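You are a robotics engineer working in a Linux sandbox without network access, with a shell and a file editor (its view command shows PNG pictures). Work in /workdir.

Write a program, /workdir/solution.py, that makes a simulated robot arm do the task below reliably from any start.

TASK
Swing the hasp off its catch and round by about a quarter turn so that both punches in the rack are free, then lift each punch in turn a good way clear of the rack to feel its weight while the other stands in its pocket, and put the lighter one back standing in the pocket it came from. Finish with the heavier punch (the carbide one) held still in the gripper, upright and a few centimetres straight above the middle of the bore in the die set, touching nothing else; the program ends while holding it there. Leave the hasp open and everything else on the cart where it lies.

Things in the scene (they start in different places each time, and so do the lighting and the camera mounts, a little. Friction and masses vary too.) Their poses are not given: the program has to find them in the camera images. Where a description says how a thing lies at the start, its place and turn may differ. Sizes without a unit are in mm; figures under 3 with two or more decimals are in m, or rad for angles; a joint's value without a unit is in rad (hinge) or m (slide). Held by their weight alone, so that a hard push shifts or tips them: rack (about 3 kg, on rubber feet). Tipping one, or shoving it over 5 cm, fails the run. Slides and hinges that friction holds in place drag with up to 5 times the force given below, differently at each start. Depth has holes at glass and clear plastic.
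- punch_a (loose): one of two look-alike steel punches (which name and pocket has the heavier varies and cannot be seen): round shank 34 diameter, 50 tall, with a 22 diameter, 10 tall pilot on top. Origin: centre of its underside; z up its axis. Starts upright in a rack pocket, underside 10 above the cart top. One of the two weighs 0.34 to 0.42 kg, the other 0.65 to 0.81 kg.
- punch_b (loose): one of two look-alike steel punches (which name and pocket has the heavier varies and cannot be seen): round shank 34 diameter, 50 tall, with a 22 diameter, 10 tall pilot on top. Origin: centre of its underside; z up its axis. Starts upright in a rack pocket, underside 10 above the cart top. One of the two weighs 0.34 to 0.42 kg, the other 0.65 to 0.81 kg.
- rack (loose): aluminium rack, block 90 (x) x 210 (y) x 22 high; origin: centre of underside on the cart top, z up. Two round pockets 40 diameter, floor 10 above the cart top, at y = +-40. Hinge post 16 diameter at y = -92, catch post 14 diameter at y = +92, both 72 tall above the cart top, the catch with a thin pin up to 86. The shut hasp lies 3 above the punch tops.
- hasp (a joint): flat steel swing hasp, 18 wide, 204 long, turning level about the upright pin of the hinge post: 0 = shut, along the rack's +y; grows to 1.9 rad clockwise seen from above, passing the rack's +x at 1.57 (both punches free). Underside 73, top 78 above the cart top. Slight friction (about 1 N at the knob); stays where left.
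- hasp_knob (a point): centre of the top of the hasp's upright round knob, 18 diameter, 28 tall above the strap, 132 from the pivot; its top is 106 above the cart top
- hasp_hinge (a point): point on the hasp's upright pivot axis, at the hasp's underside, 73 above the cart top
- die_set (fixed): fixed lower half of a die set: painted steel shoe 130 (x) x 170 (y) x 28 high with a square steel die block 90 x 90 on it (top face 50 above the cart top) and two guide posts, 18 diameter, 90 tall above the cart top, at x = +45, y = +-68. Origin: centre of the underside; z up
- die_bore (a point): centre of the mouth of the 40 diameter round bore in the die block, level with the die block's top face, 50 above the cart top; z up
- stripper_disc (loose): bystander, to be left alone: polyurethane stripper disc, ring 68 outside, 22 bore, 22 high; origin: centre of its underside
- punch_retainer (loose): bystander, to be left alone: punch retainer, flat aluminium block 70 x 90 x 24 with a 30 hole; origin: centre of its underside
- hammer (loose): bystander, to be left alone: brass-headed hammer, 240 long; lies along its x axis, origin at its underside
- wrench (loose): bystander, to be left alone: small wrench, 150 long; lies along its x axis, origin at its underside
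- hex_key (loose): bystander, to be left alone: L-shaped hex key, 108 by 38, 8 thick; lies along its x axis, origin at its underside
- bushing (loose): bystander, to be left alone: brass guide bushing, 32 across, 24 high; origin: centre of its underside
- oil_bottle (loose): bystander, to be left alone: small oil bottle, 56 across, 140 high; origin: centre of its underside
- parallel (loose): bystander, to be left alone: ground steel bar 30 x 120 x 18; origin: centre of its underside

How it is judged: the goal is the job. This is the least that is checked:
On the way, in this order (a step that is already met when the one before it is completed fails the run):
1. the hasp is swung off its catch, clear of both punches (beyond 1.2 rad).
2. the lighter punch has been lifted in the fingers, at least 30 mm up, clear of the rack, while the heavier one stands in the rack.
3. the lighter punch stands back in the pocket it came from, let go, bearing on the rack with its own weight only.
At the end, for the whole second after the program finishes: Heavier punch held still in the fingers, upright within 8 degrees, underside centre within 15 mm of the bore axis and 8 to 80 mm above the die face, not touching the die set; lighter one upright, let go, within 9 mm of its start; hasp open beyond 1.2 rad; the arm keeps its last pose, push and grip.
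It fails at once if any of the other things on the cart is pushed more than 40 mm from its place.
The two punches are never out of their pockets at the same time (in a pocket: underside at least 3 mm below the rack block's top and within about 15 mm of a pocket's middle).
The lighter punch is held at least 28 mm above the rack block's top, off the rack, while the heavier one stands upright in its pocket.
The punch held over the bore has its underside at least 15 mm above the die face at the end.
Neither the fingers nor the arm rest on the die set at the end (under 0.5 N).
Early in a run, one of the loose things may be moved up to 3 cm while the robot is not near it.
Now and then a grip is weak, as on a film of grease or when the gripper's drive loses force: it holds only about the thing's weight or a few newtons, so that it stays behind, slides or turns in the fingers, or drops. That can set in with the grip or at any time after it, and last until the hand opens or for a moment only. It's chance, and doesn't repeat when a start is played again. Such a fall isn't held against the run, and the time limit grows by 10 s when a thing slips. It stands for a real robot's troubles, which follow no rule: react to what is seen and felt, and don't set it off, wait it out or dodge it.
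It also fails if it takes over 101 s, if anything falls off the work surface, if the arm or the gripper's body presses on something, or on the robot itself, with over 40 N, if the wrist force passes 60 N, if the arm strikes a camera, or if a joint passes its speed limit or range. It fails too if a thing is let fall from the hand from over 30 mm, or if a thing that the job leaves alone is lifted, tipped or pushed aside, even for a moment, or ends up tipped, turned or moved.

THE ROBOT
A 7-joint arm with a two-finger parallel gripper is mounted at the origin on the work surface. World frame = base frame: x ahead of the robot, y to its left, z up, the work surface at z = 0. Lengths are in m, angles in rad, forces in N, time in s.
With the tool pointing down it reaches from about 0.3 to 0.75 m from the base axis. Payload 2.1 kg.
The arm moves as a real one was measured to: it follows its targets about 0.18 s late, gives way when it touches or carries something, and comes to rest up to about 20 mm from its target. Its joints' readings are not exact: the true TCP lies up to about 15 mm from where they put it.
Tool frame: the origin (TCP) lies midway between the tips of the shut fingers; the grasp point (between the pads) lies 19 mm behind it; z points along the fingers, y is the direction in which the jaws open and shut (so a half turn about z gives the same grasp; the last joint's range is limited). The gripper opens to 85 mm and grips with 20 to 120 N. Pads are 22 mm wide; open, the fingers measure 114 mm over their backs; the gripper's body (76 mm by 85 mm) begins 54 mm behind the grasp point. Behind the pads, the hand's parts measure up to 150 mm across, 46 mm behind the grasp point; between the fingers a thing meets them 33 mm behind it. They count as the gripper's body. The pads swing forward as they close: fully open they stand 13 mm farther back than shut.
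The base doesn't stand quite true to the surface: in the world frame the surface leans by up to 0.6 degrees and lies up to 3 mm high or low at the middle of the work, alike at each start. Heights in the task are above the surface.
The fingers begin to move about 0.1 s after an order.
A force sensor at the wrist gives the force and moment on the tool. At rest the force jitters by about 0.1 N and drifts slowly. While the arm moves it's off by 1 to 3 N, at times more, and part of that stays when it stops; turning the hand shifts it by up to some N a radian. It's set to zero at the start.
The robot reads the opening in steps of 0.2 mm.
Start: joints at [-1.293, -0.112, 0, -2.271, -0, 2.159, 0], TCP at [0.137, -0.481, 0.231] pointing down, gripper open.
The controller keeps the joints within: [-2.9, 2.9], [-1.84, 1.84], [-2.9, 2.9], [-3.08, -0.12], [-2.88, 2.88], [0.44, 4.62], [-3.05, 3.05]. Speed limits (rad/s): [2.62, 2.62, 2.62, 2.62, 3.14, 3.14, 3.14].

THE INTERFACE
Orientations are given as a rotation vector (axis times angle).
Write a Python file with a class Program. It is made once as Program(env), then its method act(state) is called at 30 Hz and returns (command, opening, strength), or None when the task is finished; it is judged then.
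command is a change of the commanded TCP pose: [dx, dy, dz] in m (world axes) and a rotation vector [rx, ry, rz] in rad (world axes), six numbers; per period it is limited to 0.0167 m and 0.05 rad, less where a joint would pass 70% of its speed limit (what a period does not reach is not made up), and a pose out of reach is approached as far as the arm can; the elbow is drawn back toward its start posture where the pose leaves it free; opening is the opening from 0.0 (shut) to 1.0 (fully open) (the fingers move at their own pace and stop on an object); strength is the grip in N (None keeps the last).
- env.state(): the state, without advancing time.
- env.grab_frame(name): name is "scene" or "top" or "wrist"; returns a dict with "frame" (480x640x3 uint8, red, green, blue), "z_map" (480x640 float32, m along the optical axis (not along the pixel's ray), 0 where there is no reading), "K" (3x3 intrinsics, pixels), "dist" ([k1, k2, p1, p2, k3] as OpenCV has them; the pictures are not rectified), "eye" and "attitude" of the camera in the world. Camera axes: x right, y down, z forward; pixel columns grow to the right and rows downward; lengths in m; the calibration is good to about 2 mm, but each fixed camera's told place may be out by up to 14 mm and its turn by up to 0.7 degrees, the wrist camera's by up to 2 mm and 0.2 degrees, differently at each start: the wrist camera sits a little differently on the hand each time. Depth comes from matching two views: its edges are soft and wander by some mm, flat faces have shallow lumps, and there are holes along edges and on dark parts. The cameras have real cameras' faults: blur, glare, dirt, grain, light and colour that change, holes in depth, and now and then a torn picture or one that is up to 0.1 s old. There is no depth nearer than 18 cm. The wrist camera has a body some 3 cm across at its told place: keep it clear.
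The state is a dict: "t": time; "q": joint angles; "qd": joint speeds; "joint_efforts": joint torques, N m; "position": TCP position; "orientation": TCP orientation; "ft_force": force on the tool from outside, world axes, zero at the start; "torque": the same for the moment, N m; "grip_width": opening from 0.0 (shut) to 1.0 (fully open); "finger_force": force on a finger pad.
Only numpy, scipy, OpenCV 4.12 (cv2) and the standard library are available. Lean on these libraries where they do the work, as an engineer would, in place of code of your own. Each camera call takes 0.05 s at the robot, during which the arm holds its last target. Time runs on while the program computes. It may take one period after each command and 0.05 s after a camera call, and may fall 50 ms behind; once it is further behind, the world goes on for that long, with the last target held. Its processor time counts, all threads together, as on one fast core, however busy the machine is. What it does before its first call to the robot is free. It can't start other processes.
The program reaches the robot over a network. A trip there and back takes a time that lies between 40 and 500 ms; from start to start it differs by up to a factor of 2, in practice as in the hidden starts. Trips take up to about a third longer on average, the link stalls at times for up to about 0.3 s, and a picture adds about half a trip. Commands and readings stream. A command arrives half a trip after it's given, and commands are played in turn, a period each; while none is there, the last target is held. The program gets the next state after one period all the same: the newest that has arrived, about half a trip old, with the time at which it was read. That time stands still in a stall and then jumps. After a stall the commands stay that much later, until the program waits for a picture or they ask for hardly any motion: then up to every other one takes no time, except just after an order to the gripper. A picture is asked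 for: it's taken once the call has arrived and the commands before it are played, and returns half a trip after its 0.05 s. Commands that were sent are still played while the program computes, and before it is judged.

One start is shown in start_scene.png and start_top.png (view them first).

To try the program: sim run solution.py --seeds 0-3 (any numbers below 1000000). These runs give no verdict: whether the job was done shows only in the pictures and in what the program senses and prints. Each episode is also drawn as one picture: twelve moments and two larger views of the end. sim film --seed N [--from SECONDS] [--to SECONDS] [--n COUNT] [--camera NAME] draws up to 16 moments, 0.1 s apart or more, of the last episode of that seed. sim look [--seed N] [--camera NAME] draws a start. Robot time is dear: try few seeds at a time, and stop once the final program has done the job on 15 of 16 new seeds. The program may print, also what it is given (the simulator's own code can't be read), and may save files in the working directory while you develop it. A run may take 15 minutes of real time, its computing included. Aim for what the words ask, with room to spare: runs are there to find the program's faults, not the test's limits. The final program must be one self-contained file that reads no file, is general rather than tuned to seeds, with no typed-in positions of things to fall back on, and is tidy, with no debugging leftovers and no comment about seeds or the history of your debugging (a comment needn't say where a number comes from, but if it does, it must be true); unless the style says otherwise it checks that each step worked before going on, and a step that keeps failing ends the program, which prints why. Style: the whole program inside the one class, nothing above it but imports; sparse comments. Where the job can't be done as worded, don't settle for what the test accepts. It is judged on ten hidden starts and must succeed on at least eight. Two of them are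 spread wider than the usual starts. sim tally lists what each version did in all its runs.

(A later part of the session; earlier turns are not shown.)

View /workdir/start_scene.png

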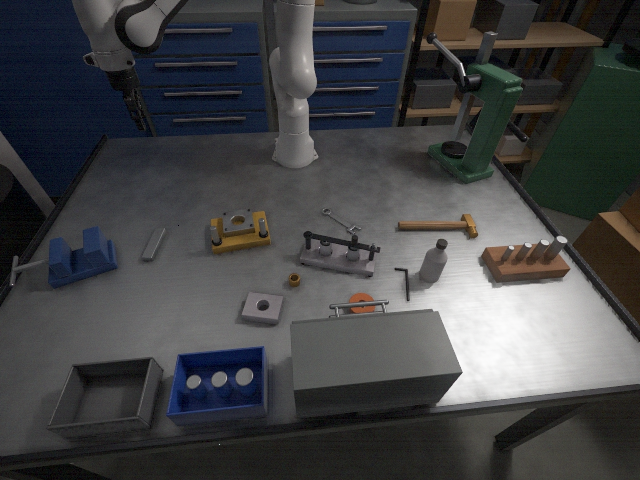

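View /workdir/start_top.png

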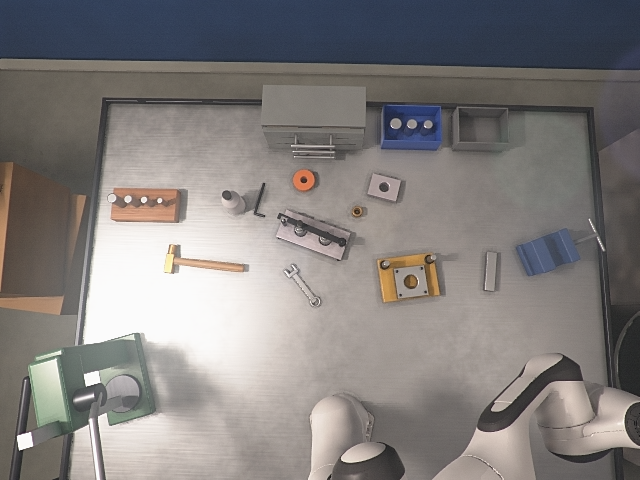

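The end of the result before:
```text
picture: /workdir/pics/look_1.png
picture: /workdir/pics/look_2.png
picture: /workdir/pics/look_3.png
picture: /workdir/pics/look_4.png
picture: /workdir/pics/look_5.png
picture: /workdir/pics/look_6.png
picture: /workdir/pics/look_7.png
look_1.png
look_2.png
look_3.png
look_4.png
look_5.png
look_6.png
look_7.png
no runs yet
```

```bash
cd /workdir; python3 -c "
import cv2,numpy as np
I=[cv2.imread(f'pics/look_{i}.png') for i in range(1,8)]
print([i.shape for i in I])
cv2.imwrite('m.png',np.vstack([np.hstack(I[:3]),np.hstack(I[3:6])]))"
```

View /workdir/m.png

View /workdir/pics/look_7.png

```text
[(480, 640, 3), (480, 640, 3), (480, 640, 3), (480, 640, 3), (480, 640, 3), (480, 640, 3), (480, 640, 3)]
```

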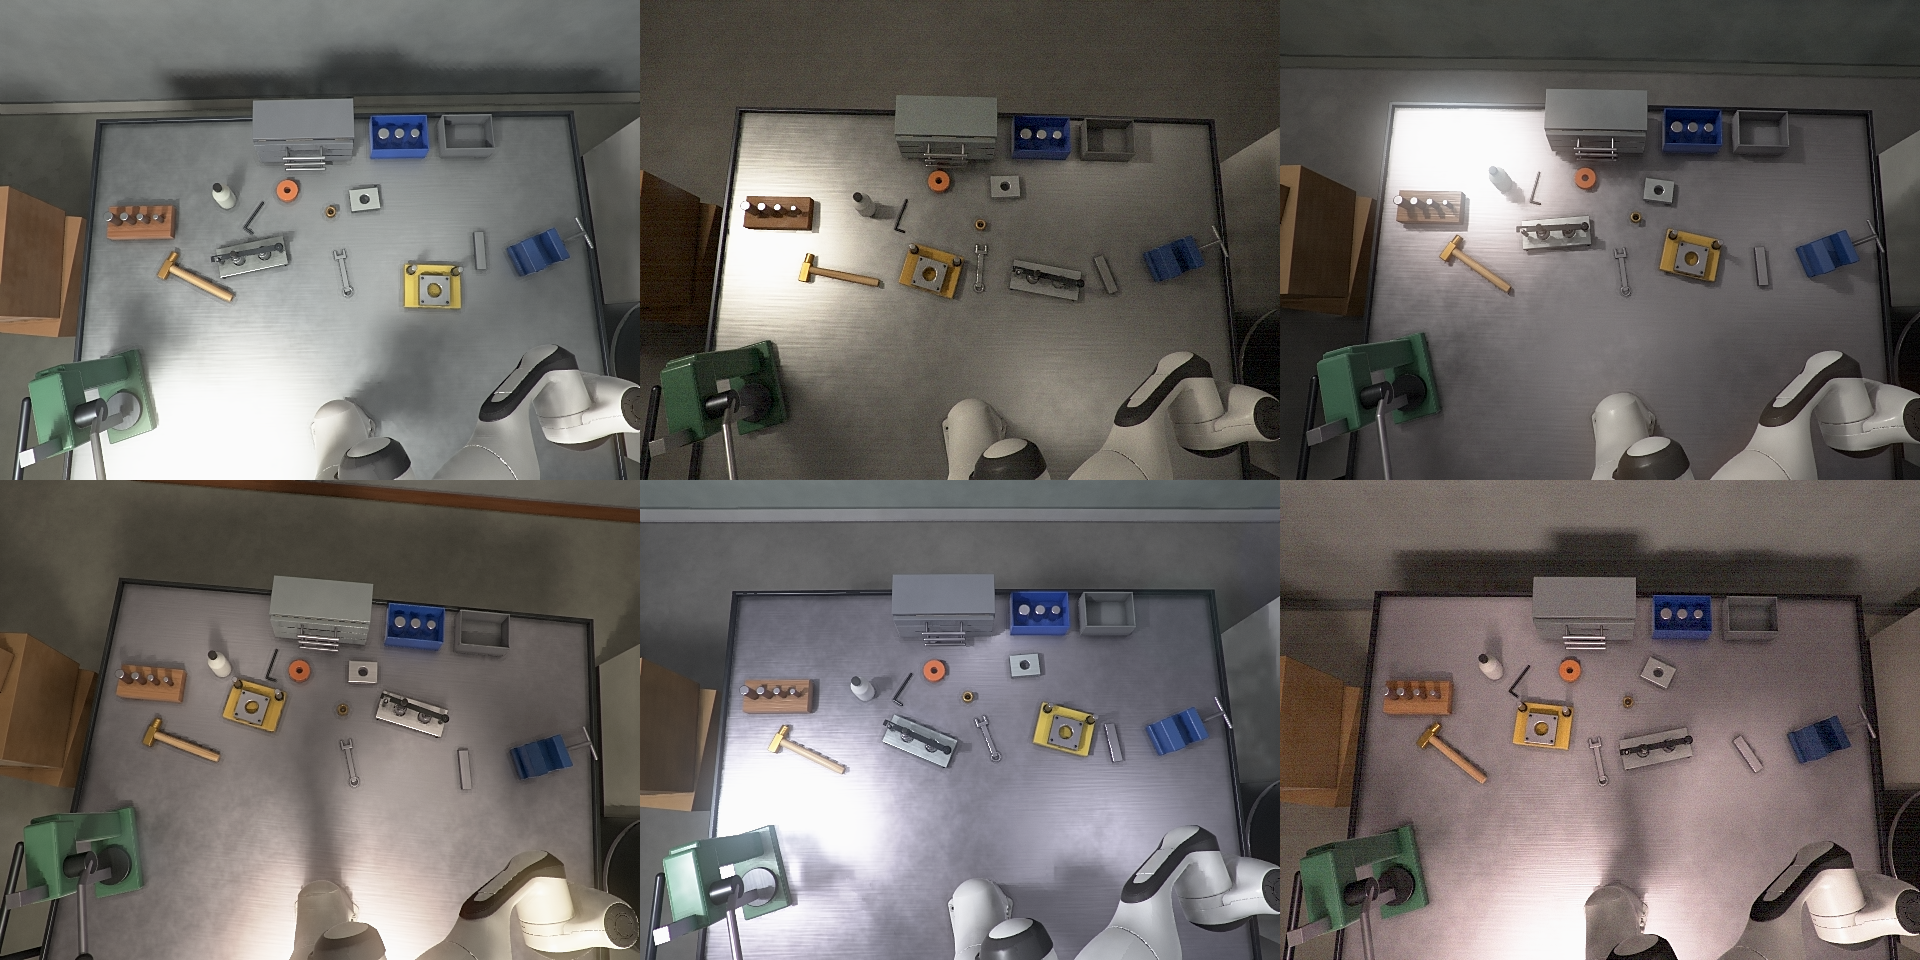

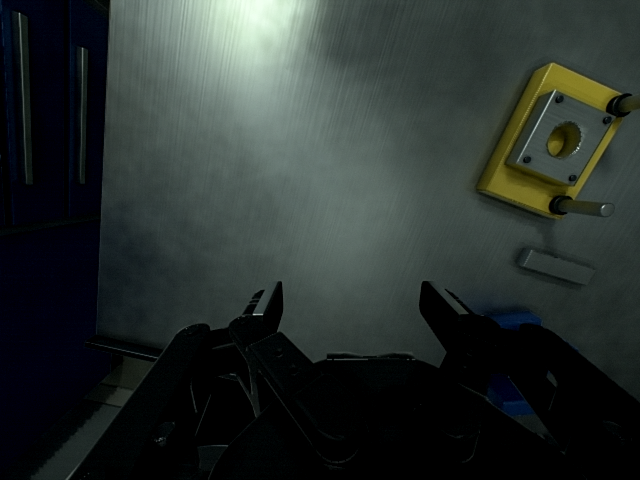

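```bash
cd /workdir; mkdir -p d; cat > probe.py <<'E'
import numpy as np, pickle, time, os
from scipy.spatial.transform import Rotation as R
class Program:
    def __init__(s, env):
        s.env=env; s.g=s.run(); s.log=[]; s.fr=[]
    def act(s, st):
        s.st=st; s.log.append(st)
        return next(s.g,None)
    def grab(s,n):
        f=s.env.grab_frame(n); s.fr.append((n,f,s.env.state()))
    def go(s,p,Rg,T,op=1.):
        n=int(T*30); p0=s.p.copy(); rv=(Rg*s.R.inv()).as_rotvec(); u0=0
        for i in range(1,n+1):
            x=i/n; u=x*x*(3-2*x)
            yield np.r_[(p-p0)*(u-u0),rv*(u-u0)],op,None
            u0=u
        s.p=np.array(p); s.R=Rg
        for i in range(30): yield np.zeros(6),op,None
        print(round(s.st['t'],2),'err',np.round(s.st['position']-s.p,4),np.round((R.from_rotvec(s.st['orientation'])*s.R.inv()).as_rotvec(),4),'F',np.round(s.st['ft_force'],2),np.round(s.st['q'],2))
    def run(s):
        print(s.st)
        s.p=np.array(s.st['position']); s.R=R.from_rotvec(s.st['orientation'])
        for n in ['top','top','scene','wrist']:
            s.grab(n); print(n,s.env.state()['t'])
        print(s.R.as_matrix().round(3))
        R0=s.R
        yield from s.go(np.array([.42,-.2,.24]),R.from_rotvec([0,0,1.293])*R0,2.5)
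        s.grab('wrist')
        yield from s.go(np.array([.45,.18,.24]),s.R,2)
        s.grab('wrist')
        pickle.dump((s.fr,s.log),open(f'/workdir/d/p{int(time.time()*1000)}.pkl','wb'))
E
sim run probe.py --seeds 1-2; ls d
```

```text
seed 1: ran (9.32 s)
  peaks (forces smoothed over 0.04 s; joint_speed as a share of its limit): {'wrist_N': 0.77, 'joint_speed': 0.19}
  printed:
    {'t': 0.0, 'q': array([-1.29299418e+00, -1.12357210e-01,  6.29234405e-06, -2.27388331e+00,
            9.41256851e-06,  2.15918949e+00, -1.40659262e-05]), 'qd': array([-0.00197966, -0.00035166,  0.00249441,  0.0017973 ,  0.00134833,
            0.00200282,  0.00104705]), 'joint_efforts': array([ 6.99778938e-02, -2.69336647e+01,  1.15079531e-02,  2.31778991e+01,
            6.85664527e-01,  2.48005013e+00,  9.12006017e-02]), 'position': array([ 0.13678842, -0.47964531,  0.23029627]), 'orientation': array([-2.50650069,  1.89160579,  0.0029216 ]), 'ft_force': array([0., 0., 0.]), 'torque': array([ 0.00235451, -0.00538702,  0.0015938 ]), 'finger_force': 0.0, 'grip_width': 1.0011475409836064}
    top 0.1917
    top 0.4417
    scene 0.6833
    wrist 0.9333
    [[ 0.274 -0.962 -0.001]
     [-0.962 -0.274  0.002]
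     [-0.002 -0.    -1.   ]]
    4.43 err [-0.0041  0.0034 -0.003 ] [-0.0026 -0.008  -0.0208] F [ 0.11  0.75 -0.03] [-0.64 -0.25  0.19 -2.4   0.06  2.16 -0.46]
    7.69 err [-0.0062 -0.0013 -0.0027] [ 0.0112 -0.0022  0.012 ] F [0.16 0.76 0.03] [ 0.02 -0.2   0.34 -2.34  0.09  2.15  0.3 ]
seed 2: ran (9.13 s)
  peaks (forces smoothed over 0.04 s; joint_speed as a share of its limit): {'wrist_N': 0.76, 'joint_speed': 0.19}
  printed:
    {'t': 0.0, 'q': array([-1.29294888e+00, -1.12356058e-01,  2.79388286e-05, -2.27385294e+00,
           -2.72048715e-05,  2.15921649e+00,  8.36410199e-06]), 'qd': array([ 0.0013962 ,  0.00056019,  0.00139647, -0.00184593,  0.0010662 ,
            0.0008367 ,  0.00034059]), 'joint_efforts': array([  0.06504095, -26.96339311,  -0.03689834,  23.13899165,
             0.6656868 ,   2.46980902,   0.05667507]), 'position': array([ 0.13681932, -0.4796577 ,  0.23031178]), 'orientation': array([-2.50660998,  1.89156093,  0.00288238]), 'ft_force': array([0., 0., 0.]), 'torque': array([ 0.00059298,  0.00309359, -0.00168489]), 'finger_force': 0.0, 'grip_width': 1.0011475409836064}
    top 0.1583
    top 0.3833
    scene 0.5917
    wrist 0.8167
    [[ 0.274 -0.962 -0.001]
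     [-0.962 -0.274  0.002]
     [-0.002  0.    -1.   ]]
    4.32 err [-0.0041  0.0035 -0.003 ] [-0.0023 -0.008  -0.0207] F [-0.08  0.23  0.19] [-0.64 -0.25  0.19 -2.4   0.06  2.16 -0.46]
    7.55 err [-0.0062 -0.0013 -0.0028] [ 0.0112 -0.002   0.0119] F [-0.15  0.27  0.03] [ 0.02 -0.2   0.34 -2.34  0.09  2.15  0.3 ]
seed 1 drawn, picture: /workdir/pics/film_2_1.png
seed 2 drawn, picture: /workdir/pics/film_2_2.png
2 run
p1799220753848.pkl
p1799220754261.pkl
```

```bash
cd /workdir; cat > v.py <<'E'
import pickle,glob,numpy as np,cv2
from scipy.spatial.transform import Rotation as R
np.set_printoptions(precision=4,suppress=True,linewidth=150)
def cloud(f):
    v,u=np.mgrid[:480,:640]
    n=cv2.undistortPoints(np.c_[u.ravel(),v.ravel()].astype(np.float32)[:,None],np.array(f['K']),np.array(f['dist']))[:,0]
    P=np.c_[n,np.ones(len(n))]*f['z_map'].reshape(-1,1)
    return (P@R.from_rotvec(f['attitude']).as_matrix().T+f['eye']).reshape(480,640,3)
def hv(f):
    z=cloud(f)[...,2]
    h=cv2.applyColorMap(np.clip((z+.015)/.13*255,0,255).astype(np.uint8),cv2.COLORMAP_TURBO);h[f['z_map']==0]=0
    return h
if __name__=='__main__':
  for k,p in enumerate(sorted(glob.glob('d/p*.pkl'))):
    fr,log=pickle.load(open(p,'rb'))
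    rows=[]
    for n,f,st in fr:
        print(n,list(f),f['eye'],f['attitude'],np.array(f['K'])[[0,1,0,1],[0,1,2,2]],f['dist'])
        if n=='wrist':
            Rt=R.from_rotvec(st['orientation'])
            print('  rel',Rt.inv().apply(f['eye']-st['position']),(Rt.inv()*R.from_rotvec(f['attitude'])).as_matrix().ravel())
        rows.append(np.vstack([f['frame'][...,::-1],hv(f)]))
    cv2.imwrite(f'v{k}.png',np.hstack([rows[i] for i in (0,4,5)]))
E
python3 v.py
```

View /workdir/v0.png

View /workdir/v1.png

```text
top ['frame', 'z_map', 'K', 'dist', 'eye', 'attitude'] [0.3    0.0589 1.3429] [-2.1483  2.1145 -0.2352] [431.4    430.9333 329.1467 240.1   ] [-0.0546  0.0641  0.0003 -0.     -0.0207]
top ['frame', 'z_map', 'K', 'dist', 'eye', 'attitude'] [0.3    0.0589 1.3429] [-2.1483  2.1145 -0.2352] [431.4    430.9333 329.1467 240.1   ] [-0.0546  0.0641  0.0003 -0.     -0.0207]
scene ['frame', 'z_map', 'K', 'dist', 'eye', 'attitude'] [ 1.1505 -0.0293  0.7637] [-1.8862 -1.6796  0.6574] [332.1778 332.1778 319.5    239.5   ] [ 0.001  -0.0002  0.      0.      0.    ]
wrist ['frame', 'z_map', 'K', 'dist', 'eye', 'attitude'] [ 0.1005 -0.4151  0.3731] [2.8343 0.3949 0.0547] [231.9104 231.9499 326.3639 240.6783] [0. 0. 0. 0. 0.]
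  rel [-0.0723  0.0172 -0.1427] [ 0.001   0.9599  0.2805 -1.      0.0007  0.0012  0.0009 -0.2805  0.9599]
wrist ['frame', 'z_map', 'K', 'dist', 'eye', 'attitude'] [ 0.3424 -0.2118  0.3792] [2.0851 2.0414 0.2974] [231.9104 231.9499 326.3639 240.6783] [0. 0. 0. 0. 0.]
  rel [-0.0724  0.0172 -0.1427] [ 0.0014  0.96    0.2799 -1.      0.0006  0.0027  0.0024 -0.2799  0.96  ]
wrist ['frame', 'z_map', 'K', 'dist', 'eye', 'attitude'] [0.3717 0.159  0.3797] [2.0645 2.0842 0.3086] [231.9104 231.9499 326.3639 240.6783] [0. 0. 0. 0. 0.]
  rel [-0.0724  0.0171 -0.1427] [ 0.001   0.9598  0.2807 -1.      0.0007  0.0014  0.0011 -0.2807  0.9598]
top ['frame', 'z_map', 'K', 'dist', 'eye', 'attitude'] [0.2815 0.0457 1.3287] [-2.0959  2.1386 -0.2018] [431.4    430.9333 329.1467 240.1   ] [-0.0546  0.0641  0.0003 -0.     -0.0207]
top ['frame', 'z_map', 'K', 'dist', 'eye', 'attitude'] [0.2815 0.0457 1.3287] [-2.0959  2.1386 -0.2018] [431.4    430.9333 329.1467 240.1   ] [-0.0546  0.0641  0.0003 -0.     -0.0207]
scene ['frame', 'z_map', 'K', 'dist', 'eye', 'attitude'] [ 1.14   -0.0611  0.74  ] [-1.9011 -1.6107  0.6279] [332.1778 332.1778 319.5    239.5   ] [ 0.001  -0.0002  0.      0.      0.    ]
wrist ['frame', 'z_map', 'K', 'dist', 'eye', 'attitude'] [ 0.1005 -0.4151  0.3731] [2.8343 0.3949 0.0547] [231.9104 231.9499 326.3639 240.6783] [0. 0. 0. 0. 0.]
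  rel [-0.0723  0.0172 -0.1427] [ 0.0011  0.9599  0.2805 -1.      0.0008  0.0012  0.0009 -0.2805  0.9599]
wrist ['frame', 'z_map', 'K', 'dist', 'eye', 'attitude'] [ 0.3425 -0.2118  0.3792] [2.0851 2.0413 0.2975] [231.9104 231.9499 326.3639 240.6783] [0. 0. 0. 0. 0.]
  rel [-0.0724  0.0172 -0.1427] [ 0.0013  0.9601  0.2798 -1.      0.0006  0.0028  0.0025 -0.2798  0.9601]
wrist ['frame', 'z_map', 'K', 'dist', 'eye', 'attitude'] [0.3717 0.159  0.3797] [2.0645 2.0842 0.3086] [231.9104 231.9499 326.3639 240.6783] [0. 0. 0. 0. 0.]
  rel [-0.0724  0.0171 -0.1427] [ 0.001   0.9598  0.2808 -1.      0.0006  0.0014  0.0012 -0.2808  0.9598]
```

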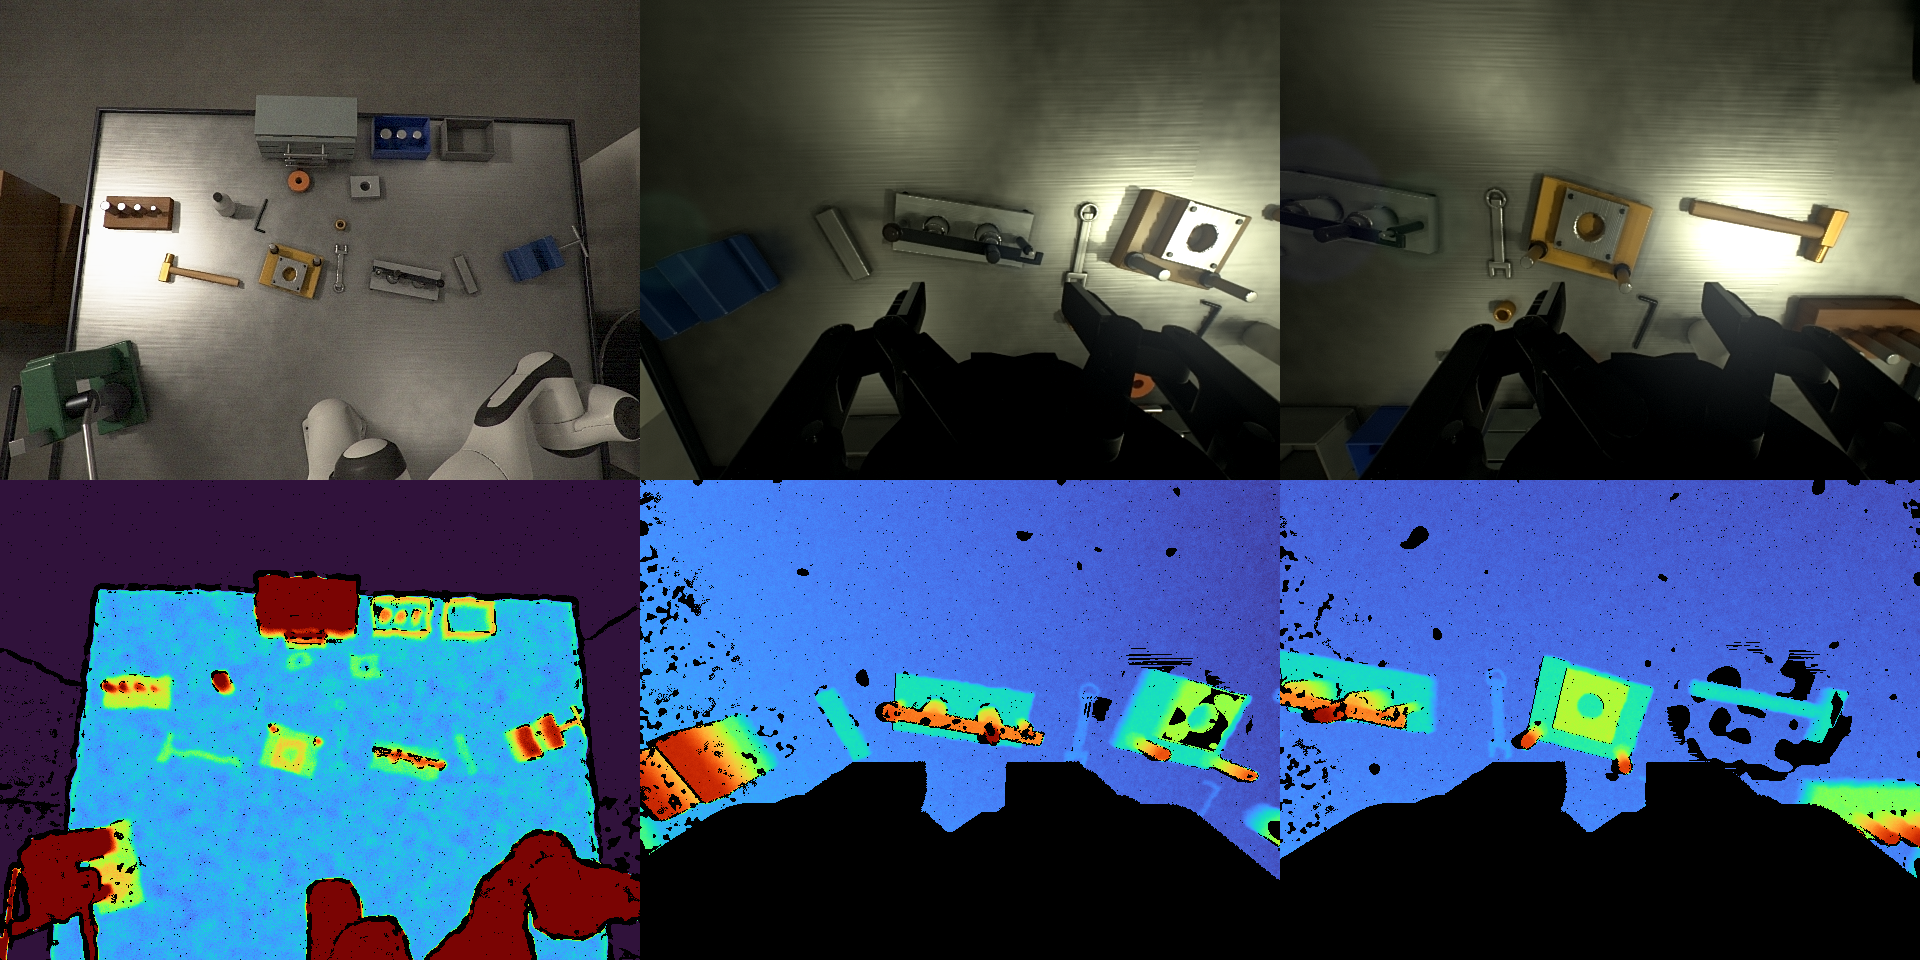

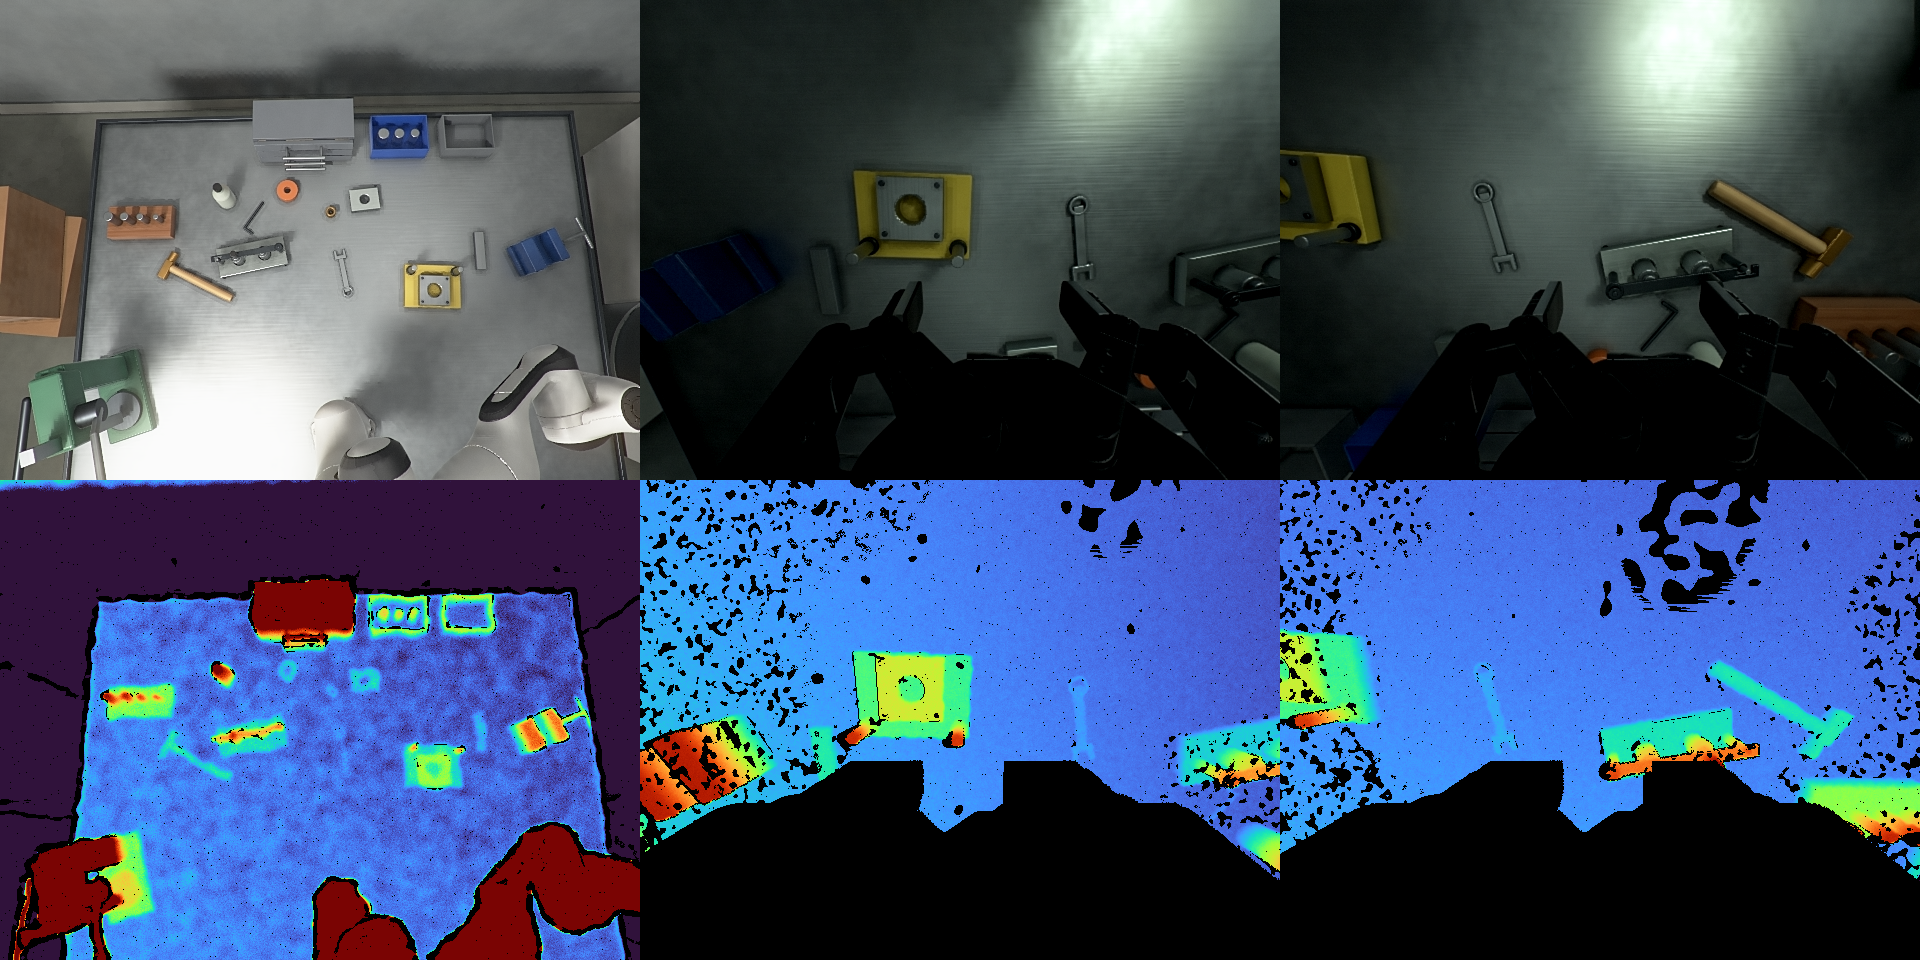

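```bash
cd /workdir; cat > v2.py <<'E'
from v import *
out=[]
for k,p in enumerate(sorted(glob.glob('d/p*.pkl'))):
    fr,log=pickle.load(open(p,'rb'))
    for n,f,st in fr:
        P=cloud(f)[f['z_map']>0]; P=P[(abs(P[:,2])<.04)&(np.hypot(P[:,0]-.45,P[:,1]-(f['eye'][1]))<.3)]
        if len(P)<100: continue
        A=np.c_[P[:,0]-.5,P[:,1],np.ones(len(P))];m=np.ones(len(P),bool)
        for th in (.01,.006,.004,.003):
            c=np.linalg.lstsq(A[m],P[m,2],rcond=None)[0]; r=P[:,2]-A@c; m=abs(r)<th
        print(n,c,r[m].std())
    if k==0:
        for i,(x,y) in ((4,(220,170)),(5,(220,150))):
            f=fr[i][1]
            a=np.clip(f['frame'][y:y+140,x:x+210,::-1]*2.,0,255).astype(np.uint8);b=hv(f)[y:y+140,x:x+210]
            out.append(cv2.resize(np.hstack([a,b]),None,fx=4,fy=4,interpolation=cv2.INTER_NEAREST))
        print((cloud(fr[5][1])[225,250:360,2]*1000).round(0))
cv2.imwrite('m.png',np.vstack(out))
for s in log[0:300:4]: print(round(s['t'],3),s['position'],s['ft_force'])
E
python3 v2.py
```

View /workdir/m.png

```text
top [ 0.0027 -0.0008  0.0162] 0.001657046063696588
top [ 0.0042 -0.0003  0.0163] 0.0016601175518496385
scene [-0.0013  0.0075 -0.0045] 0.0015659693924625537
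wrist [-0.0029 -0.0229 -0.0061] 0.0009298627158842289
wrist [ 0.0114 -0.0168  0.0018] 0.0009575975854704757
wrist [ 0.017  -0.0034  0.0042] 0.0009595697137177182
[  2.   4. 380.  26.  30.  30.  31.  32.  31.  32.  31.  32.  31.  32.  31.  29.  30.  31.  32.  32.  32.  32.  33.  30.  30.  31.  30. 380.  52.
  53.  53.  54.  54.  53.  54.  53.  53.  53.  54.  54.  54.  51.  54.  53.  51.  50.  48.  38.  33.  32.  31.  31.  32.  31.  30.  29.  31.  32.
  30.  31.  31.  30.  31.  30.  31.  30.  31.  31.  32.  32.  31.  31.  35. 380.  53.  53.  54.  53.  52.  53.  51.  52.  52.  52.  52.  54.  52.
  53.  52.  52.  53.  52.  49.  40.  32.  29.  29.  30.  30.  29.  31.  30.  30.  31.  31.  32.  31.  30.  31.  30.]
top [-0.0034  0.0089  0.0017] 0.0016502749994699783
top [-0.0023  0.0086  0.0014] 0.001663034761340991
scene [-0.0002  0.0026 -0.0059] 0.0015627930076397604
wrist [-0.0048 -0.0247 -0.0044] 0.0009235988886995384
wrist [ 0.012  -0.0195  0.0045] 0.0009471254582320575
wrist [ 0.0179 -0.0057  0.0079] 0.0009508931934112389
0.0 [ 0.1368 -0.4796  0.2303] [0. 0. 0.]
1.067 [ 0.1368 -0.4796  0.2303] [0.0246 0.0269 0.0415]
1.2 [ 0.1368 -0.4797  0.2303] [-0.0631  0.042  -0.0052]
1.333 [ 0.1372 -0.4794  0.2301] [-0.2511 -0.1401  0.3399]
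1.467 [ 0.1415 -0.4767  0.2287] [-0.3949  0.1076 -0.1483]
1.6 [ 0.1514 -0.4704  0.2263] [-0.7017  0.333  -0.6836]
1.733 [ 0.1653 -0.4596  0.2252] [-0.295  -0.0707 -0.4848]
1.867 [ 0.1815 -0.4451  0.2258] [-0.2709 -0.0086  1.4893]
2.0 [ 0.1999 -0.4276  0.2272] [-0.0228  0.0673 -0.3745]
2.133 [ 0.2205 -0.4076  0.2285] [-0.7686  1.0465 -0.2354]
2.267 [ 0.2425 -0.3859  0.2295] [0.8332 0.1409 0.5299]
2.408 [ 0.2666 -0.362   0.2303] [ 0.3515 -0.2012  0.4689]
2.533 [ 0.2881 -0.3405  0.2311] [-0.0408  1.1072  0.1436]
2.667 [ 0.3107 -0.3177  0.2318] [0.3747 0.7079 1.03  ]
2.8 [ 0.3321 -0.2953  0.2322] [0.2357 0.2937 0.948 ]
2.933 [ 0.3506 -0.2731  0.2318] [0.122  0.6577 0.5646]
3.067 [ 0.366  -0.2522  0.2317] [ 0.0051  0.7247 -0.3957]
3.2 [ 0.3799 -0.2345  0.2335] [ 1.16    0.9477 -0.7877]
3.333 [ 0.3923 -0.22    0.2362] [-0.0515  1.0776 -0.429 ]
3.467 [ 0.4026 -0.209   0.2378] [0.405  1.2147 0.3268]
3.6 [ 0.4101 -0.2017  0.2378] [ 0.4866  0.9708 -0.5102]
3.733 [ 0.4141 -0.1982  0.237 ] [ 0.5225  1.1296 -0.1673]
3.867 [ 0.4152 -0.1973  0.2365] [ 0.1962  0.9764 -0.2123]
4.0 [ 0.4153 -0.1976  0.2365] [ 0.0888  0.8826 -0.0537]
4.133 [ 0.4154 -0.1975  0.2367] [ 0.1745  0.8213 -0.065 ]
4.275 [ 0.4156 -0.1971  0.2369] [ 0.2185  0.8484 -0.0727]
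4.4 [ 0.4158 -0.1967  0.237 ] [0.0461 0.8397 0.1047]
4.783 [ 0.4162 -0.1959  0.2371] [ 0.1494  0.829  -0.0886]
4.925 [ 0.4162 -0.1959  0.237 ] [0.1207 0.7466 0.0109]
5.058 [ 0.4167 -0.1949  0.237 ] [-0.2599  0.4309  0.1026]
5.192 [ 0.4191 -0.1896  0.237 ] [0.0443 0.0745 0.4642]
5.325 [ 0.4241 -0.1776  0.2369] [-0.4663 -0.1395  0.497 ]
5.458 [ 0.4298 -0.1574  0.2353] [ 0.4278 -0.0574 -0.0181]
5.592 [ 0.4348 -0.1283  0.2338] [ 0.7442  0.8096 -0.3765]
5.725 [ 0.4384 -0.093   0.2338] [ 0.2532  0.846  -0.467 ]
5.858 [ 0.441  -0.0552  0.2348] [0.5112 0.5824 0.2615]
5.992 [ 0.443  -0.0165  0.2357] [-0.467   0.1794  0.168 ]
6.125 [0.4428 0.0216 0.2349] [ 0.5845  1.4761 -0.2952]
6.267 [0.4398 0.0591 0.234 ] [0.3098 1.1207 0.2646]
6.383 [0.4382 0.0872 0.2358] [-0.2909  1.3294 -0.2779]
6.525 [0.4383 0.1189 0.2384] [0.2941 1.0023 0.2374]
6.658 [0.4392 0.1447 0.2392] [-0.1569  0.8798 -0.035 ]
6.792 [0.4404 0.1644 0.2386] [-0.1079  1.349  -0.4519]
6.925 [0.4418 0.176  0.2376] [-0.0497  1.5953 -0.0411]
7.058 [0.4429 0.1798 0.2368] [ 0.3414  1.0462 -0.1228]
7.183 [0.4436 0.1793 0.2366] [-0.0008  0.779  -0.1851]
7.325 [0.4441 0.1784 0.2369] [0.1483 0.6273 0.0529]
7.458 [0.444  0.1783 0.2371] [0.1614 0.7135 0.203 ]
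7.592 [0.4439 0.1785 0.2373] [0.0701 0.8069 0.0475]
```

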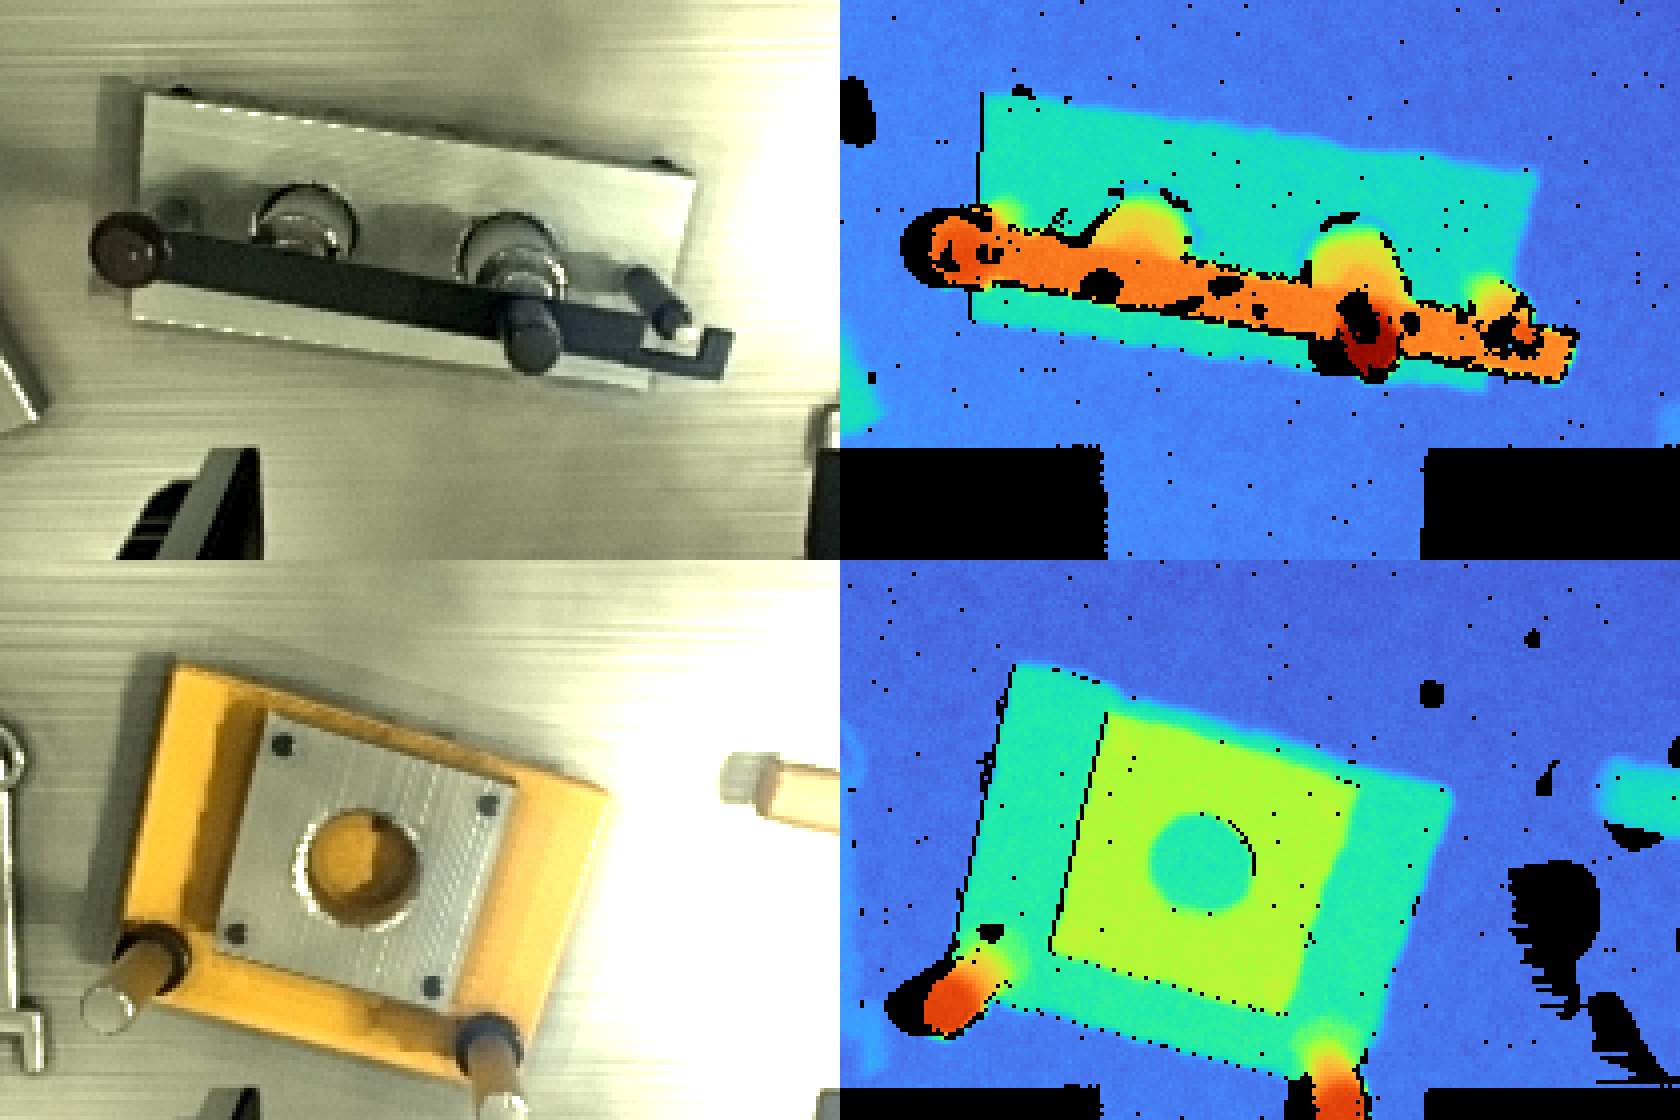

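```bash
cd /workdir; cat > solution.py <<'E'
from collections import deque
from types import SimpleNamespace

import cv2
import numpy as np
from scipy.optimize import least_squares
from scipy.spatial.transform import Rotation


class Program:
    """Opens the hasp, weighs both punches and holds the heavier one over the die bore."""

    DT = 1 / 30
    JAW = 0.085
    PIVOT = np.array([0.0, -0.092, 0.0])
    KNOB_ARM = 0.132
    POCKETS = (np.array([0.0, -0.04, 0.01]), np.array([0.0, 0.04, 0.01]))
    OPEN_ANGLE = 1.62
    GRIP_HEIGHT = 0.021  # TCP above the underside of a held punch
    LOOK_HEIGHT = 0.15
    LIFT = 0.058

    def __init__(self, env):
        self.env = env
        self.rays = {}
        self.opening, self.strength = 1.0, 20.0
        self.lag = 0.3
        self.forces = deque(maxlen=60)
        self.job = self.run()

    def act(self, state):
        self.state = state
        self.forces.append(np.array(state["ft_force"]))
        try:
            return next(self.job, None)
        except RuntimeError as reason:
            print(f"Stopped at {state['t']:.1f} s: {reason}")
            return None

    # ---------------------------------------------------------------- models

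    @staticmethod
    def box(x, y, half_x, half_y, bottom, top, turn=0.0):
        return SimpleNamespace(at=(x, y), half=(half_x, half_y), z=(bottom, top), turn=turn, holes=())

    @staticmethod
    def rod(x, y, radius, bottom, top):
        return SimpleNamespace(at=(x, y), half=(radius,), z=(bottom, top), turn=0.0, holes=())

    def on_hasp(self, angle, reach, z=0.0):
        return self.PIVOT + [reach * np.sin(angle), reach * np.cos(angle), z]

    def punch_model(self, x, y, z):
        return [self.rod(x, y, 0.017, z, z + 0.05), self.rod(x, y, 0.011, z + 0.05, z + 0.06)]

    def rack_model(self, angle=0.0, filled=(0, 1)):
        block = self.box(0, 0, 0.045, 0.105, 0, 0.022)
        block.holes = [self.rod(x, y, 0.02, z, 0.022) for x, y, z in self.POCKETS]
        solids = [block, self.rod(0, -0.092, 0.008, 0, 0.072), self.rod(0, 0.092, 0.007, 0, 0.072),
                  self.rod(0, -0.092, 0.014, 0.073, 0.082),
                  self.box(*self.on_hasp(angle, 0.102)[:2], 0.009, 0.102, 0.073, 0.078, -angle),
                  self.rod(*self.on_hasp(angle, self.KNOB_ARM)[:2], 0.009, 0.078, 0.106)]
        return solids + [s for i in filled for s in self.punch_model(*self.POCKETS[i])]

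    def die_model(self):
        block = self.box(0, 0, 0.045, 0.045, 0.028, 0.05)
        block.holes = [self.rod(0, 0, 0.02, 0.028, 0.05)]
        posts = [self.rod(0.045, y, 0.009, 0.028, 0.09) for y in (-0.068, 0.068)]
        return [self.box(0, 0, 0.065, 0.085, 0, 0.028), block] + posts

    @staticmethod
    def span(solid, eye, rays):
        """Ray parameters at which each ray enters and leaves an upright box or rod."""
        x, y = eye[0] - solid.at[0], eye[1] - solid.at[1]
        dx, dy, dz = rays
        enter, leave = (solid.z[1] - eye[2]) / dz, (solid.z[0] - eye[2]) / dz
        if len(solid.half) == 1:
            a, b = dx * dx + dy * dy + 1e-12, x * dx + y * dy
            root = np.sqrt(np.maximum(b * b - a * (x * x + y * y - solid.half[0] ** 2), 0))
            return np.maximum(enter, (-b - root) / a), np.minimum(leave, (-b + root) / a)
        c, s = np.cos(solid.turn), np.sin(solid.turn)
        for start, d, half in ((c * x + s * y, c * dx + s * dy, solid.half[0]),
                               (c * y - s * x, c * dy - s * dx, solid.half[1])):
            d = d + 1e-12
            middle, width = -start / d, half / np.abs(d)
            enter, leave = np.maximum(enter, middle - width), np.minimum(leave, middle + width)
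        return enter, leave

    def render(self, solids, eye, rays):
        depth = -eye[2] / rays[2]
        for solid in solids:
            enter, leave = self.span(solid, eye, rays)
            for hole in solid.holes:
                first, last = self.span(hole, eye, rays)
                enter = np.where((first <= enter + 1e-6) & (enter < last), last, enter)
            depth = np.where((enter < leave) & (enter < depth), enter, depth)
        return depth

    # ------------------------------------------------------------ perception

    @staticmethod
    def about_z(angle):
        return Rotation.from_rotvec([0, 0, angle])

    def look(self, camera, centre, radius):
        """A depth picture, in a frame levelled on the cart top around `centre`."""
        for _ in range(4):
            before = self.env.state()["t"]
            shot = self.env.grab_frame(camera)
            self.state = self.env.state()
            self.lag = min(0.18 + (self.state["t"] - before - 0.05) / 1.5, self.lag + 0.15)
            view = self.level(camera, shot, centre, radius)
            if view:
                return view
        raise RuntimeError(f"the {camera} camera does not show the cart top")

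    def level(self, camera, shot, centre, radius):
        depth = np.nan_to_num(shot["z_map"])
        if camera not in self.rays:
            pixels = np.indices(depth.shape, np.float32)[::-1].reshape(2, -1).T.copy()
            flat = cv2.undistortPoints(pixels[:, None], np.array(shot["K"]), np.array(shot["dist"]))[:, 0]
            self.rays[camera] = np.c_[flat, np.ones(len(flat))].reshape(*depth.shape, 3)
        eye, attitude = np.array(shot["eye"]), Rotation.from_rotvec(shot["attitude"])
        cloud = attitude.apply((self.rays[camera][::4, ::4] * depth[::4, ::4, None])[depth[::4, ::4] > 0]) + eye
        cloud = cloud[(np.hypot(*(cloud[:, :2] - centre[:2]).T) < radius) & (np.abs(cloud[:, 2]) < 0.05)]
        if len(cloud) < 300:
            return None
        terms = np.c_[cloud[:, :2] - centre[:2], np.ones(len(cloud))]
        plane = np.array([0, 0, np.percentile(cloud[:, 2], 35)])
        for band in (0.012, 0.008, 0.005, 0.003, 0.003):
            near = np.abs(cloud[:, 2] - terms @ plane) < band
            plane = np.linalg.lstsq(terms[near], cloud[near, 2], rcond=None)[0]
        if near.mean() < 0.3:
            return None
        tilt = Rotation.from_rotvec([plane[1], -plane[0], 0])
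        origin = np.r_[centre[:2], plane[2]]
        rays = self.rays[camera] @ (tilt.inv() * attitude).as_matrix().T
        eye = tilt.inv().apply(eye - origin)
        return SimpleNamespace(origin=origin, tilt=tilt, eye=eye, rays=rays, depth=depth,
                               points=(rays * depth[..., None] + eye)[depth > 0])

    @staticmethod
    def height_map(points, half, cell):
        """Mean height per cell (row = x, column = y) and which cells were seen."""
        n = 2 * round(half / cell) + 1
        index = np.rint(points[:, :2] / cell).astype(int) + n // 2
        inside = ((index >= 0) & (index < n)).all(1)
        index = index[inside] @ [n, 1]
        count = np.bincount(index, minlength=n * n)
        total = np.bincount(index, np.clip(points[inside, 2], -0.02, 0.12), n * n)
        return (np.float32(total / np.maximum(count, 1)).reshape(n, n), np.float32(count > 0).reshape(n, n))

    def search(self, view, solids, half, turns, cell=0.004):
        """Best (x, y, turn) of a model in a view, within reach, and its relative misfit."""
        pad = round(0.132 / cell)
        height, seen = self.height_map(view.points, half + pad * cell, cell)
        grid = (np.indices((2 * pad + 1,) * 2) - pad) * cell
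        down = np.array([0.0, 0.0, -1.0])
        shape = np.float32(1 - self.render(solids, (grid[0], grid[1], 1.0), down))
        mask = cv2.dilate(np.float32(shape > 0), np.ones((7, 7)))
        shape, height = np.sqrt(cv2.GaussianBlur(shape, None, 0.8).clip(0)), np.sqrt(height.clip(0.003))
        shape = shape.clip(np.sqrt(0.003))
        n = len(height) - 2 * pad
        places = (np.indices((n, n)).transpose(1, 2, 0) - n // 2) * cell
        reach = np.linalg.norm(places + view.origin[:2], axis=2)
        best = (np.inf, None)
        for turn in turns:
            spin = cv2.getRotationMatrix2D((pad, pad), np.degrees(turn), 1)
            m, t = (cv2.warpAffine(image, spin, image.shape) for image in (mask, shape))
            weight, square, cross, model = (
                cv2.matchTemplate(a, b, cv2.TM_CCORR)
                for a, b in ((seen, m), (seen * height ** 2, m), (seen * height, m * t), (seen, m * t * t)))
            misfit = (square - 2 * cross + model) / (model + 1e-6)
            misfit[(weight < 0.4 * m.sum()) | (reach < 0.25) | (reach > 0.78)] = np.inf
            i = np.unravel_index(misfit.argmin(), misfit.shape)
            if misfit[i] < best[0]:
                best = (misfit[i], np.r_[places[i], turn])
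        return best[1], best[0]

    def refine(self, view, model, guess, steps, radius):
        """Fits (x, y, turn, ...) by matching the rendered depth to the measured one.

        Returns the parameters and the share of the model's pixels that agree."""
        close = np.zeros(view.depth.shape, bool)
        for z in (0.0, 0.08):
            spot = view.eye[:2] + view.rays[..., :2] * ((z - view.eye[2]) / view.rays[..., 2:]) - guess[:2]
            close |= (spot ** 2).sum(2) < radius ** 2
        close &= view.depth > 0
        if close.sum() < 200:
            return guess, 0.0
        x, y, w, h = cv2.boundingRect(np.uint8(close))
        close = close[y:y + h, x:x + w]
        depth, rays = view.depth[y:y + h, x:x + w][close], view.rays[y:y + h, x:x + w][close].T
        image = np.zeros(close.shape, np.float32)

        def predict(p):
            back = self.about_z(-p[2]).as_matrix()
            return self.render(model(*p[3:]), back @ (view.eye - [p[0], p[1], 0]), back @ rays)

        def residual(p):
            image[close] = np.clip(predict(p) - depth, -0.012, 0.012)
            return cv2.GaussianBlur(image, None, 1.5)[::2, ::2].ravel() * 1000.0

        def slope(p):
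            return np.array([(residual(p + d) - residual(p - d)) / (2 * d.sum()) for d in np.diag(steps)]).T

        fit = least_squares(residual, guess, slope, x_scale=steps, ftol=3e-3, max_nfev=10).x
        predicted = predict(fit)
        raised = view.eye[2] + predicted * rays[2] > 0.005
        return fit, np.mean(np.abs(predicted - depth)[raised] < 0.005) if raised.sum() > 100 else 0.0

    def frame(self, view, fit):
        """World pose of a model fitted in a view."""
        return SimpleNamespace(at=view.origin + view.tilt.apply([fit[0], fit[1], 0]),
                               rot=view.tilt * self.about_z(fit[2]), turn=fit[2])

    def run(self):
        yield
E
cat > t1.py <<'E'
from v import *
import time
from solution import Program
for k,p in enumerate(sorted(glob.glob('d/p*.pkl'))):
    fr,log=pickle.load(open(p,'rb'))
    P=Program(None)
    for cam,i in (('top',0),('scene',2)):
      t=time.time();v=P.level(cam,fr[i][1],np.array([.45,0]),.45);print(time.time()-t)
      res=[]
      for m in (P.rack_model(),P.die_model()):
        t=time.time();r=P.search(v,m,.5,np.arange(0,6.28,np.pi/18));print(cam,r,time.time()-t);res.append(P.frame(v,r[0]))
    for F,m in zip(res,(P.rack_model,P.die_model)):
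        f=fr[4 if F.at[1]<0 else 5][1]
        v=P.level('wrist',f,F.at,.25)
        t=time.time();g,c=P.search(v,m(),.06,np.arange(0,6.28,np.pi/18));print(' wrist',g,c,time.time()-t)
        t=time.time();r=P.refine(v,m,g,[.001,.001,.01],.13);print('   ',r,time.time()-t)
        r=P.refine(v,m,g+[.004,-.004,.07],[.001,.001,.01],.13);print('   ',r)
E
OMP_NUM_THREADS=1 python3 t1.py
```

```text
0.0745999813079834
Traceback (most recent call last):
  File "/workdir/t1.py", line 11, in <module>
    t=time.time();r=P.search(v,m,.5,np.arange(0,6.28,np.pi/18));print(cam,r,time.time()-t);res.append(P.frame(v,r[0]))
                    ~~~~~~~~^^^^^^^^^^^^^^^^^^^^^^^^^^^^^^^^^^^
  File "/workdir/solution.py", line 170, in search
    weight, square, cross, model = (
    ^^^^^^^^^^^^^^^^^^^^^^^^^^^^
  File "/workdir/solution.py", line 171, in <genexpr>
    cv2.matchTemplate(a, b, cv2.TM_CCORR)
    ~~~~~~~~~~~~~~~~~^^^^^^^^^^^^^^^^^^^^
cv2.error: OpenCV(4.12.0) /io/opencv/modules/imgproc/src/templmatch.cpp:1168: error: (-215:Assertion failed) (depth == CV_8U || depth == CV_32F) && type == _templ.type() && _img.dims() <= 2 in function 'matchTemplate'
```

```bash
cd /workdir; python3 - <<'E'
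s=open('solution.py').read()
s=s.replace("""        shape, height = np.sqrt(cv2.GaussianBlur(shape, None, 0.8).clip(0)), np.sqrt(height.clip(0.003))
        shape = shape.clip(np.sqrt(0.003))
""","""        shape, height = (np.sqrt(image.clip(0.003)) for image in (cv2.GaussianBlur(shape, None, 0.8), height))
""")
open('solution.py','w').write(s)
E
OMP_NUM_THREADS=1 python3 t1.py
```

```text
0.06709504127502441
top (array([-0.012 , -0.212 ,  2.9671]), np.float32(0.02567501)) 0.16621184349060059
top (array([0.012 , 0.144 , 5.9341]), np.float32(0.029330216)) 0.17189979553222656
0.06093955039978027
scene (array([-0.028 , -0.2   ,  2.9671]), np.float32(0.060430422)) 0.17603516578674316
scene (array([-0.008 ,  0.148 ,  6.1087]), np.float32(0.030682549)) 0.1614398956298828
 wrist [ 0.016  -0.02    6.1087] 0.03221272 0.09041380882263184
    (array([ 0.0126, -0.0229,  6.0963]), np.float64(0.8545922011141266)) 0.13647007942199707
    (array([ 0.0124, -0.0228,  6.0999]), np.float64(0.8575307230637325))
 wrist [ 0.02   -0.012   5.9341] 0.027375512 0.08436965942382812
    (array([ 0.0181, -0.0125,  6.004 ]), np.float64(0.7256037591520053)) 0.0852959156036377
    (array([ 0.0182, -0.0125,  6.0059]), np.float64(0.7260902830910482))
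0.05556821823120117
top (array([0.048 , 0.292 , 0.1745]), np.float32(0.031601217)) 0.16285109519958496
top (array([-0.06 , -0.264,  0.   ]), np.float32(0.028257465)) 0.17772388458251953
0.04506945610046387
scene (array([0.06  , 0.272 , 0.1745]), np.float32(0.06026326)) 0.1759178638458252
scene (array([-0.044, -0.284,  0.   ]), np.float32(0.029599449)) 0.16334748268127441
 wrist [ 0.008  -0.004   0.1745] 0.042246003 0.08772993087768555
    (array([ 0.007 , -0.0069,  0.1773]), np.float64(0.9165848871442591)) 0.07853412628173828
    (array([ 0.007 , -0.007 ,  0.1773]), np.float64(0.9164349959116925))
 wrist [ 0.    -0.012  0.   ] 0.021867696 0.08268570899963379
    (array([-0.0012, -0.0098, -0.0534]), np.float64(0.7296427087660988)) 0.08205246925354004
    (array([-0.0016, -0.01  , -0.0302]), np.float64(0.73376892760838))
```

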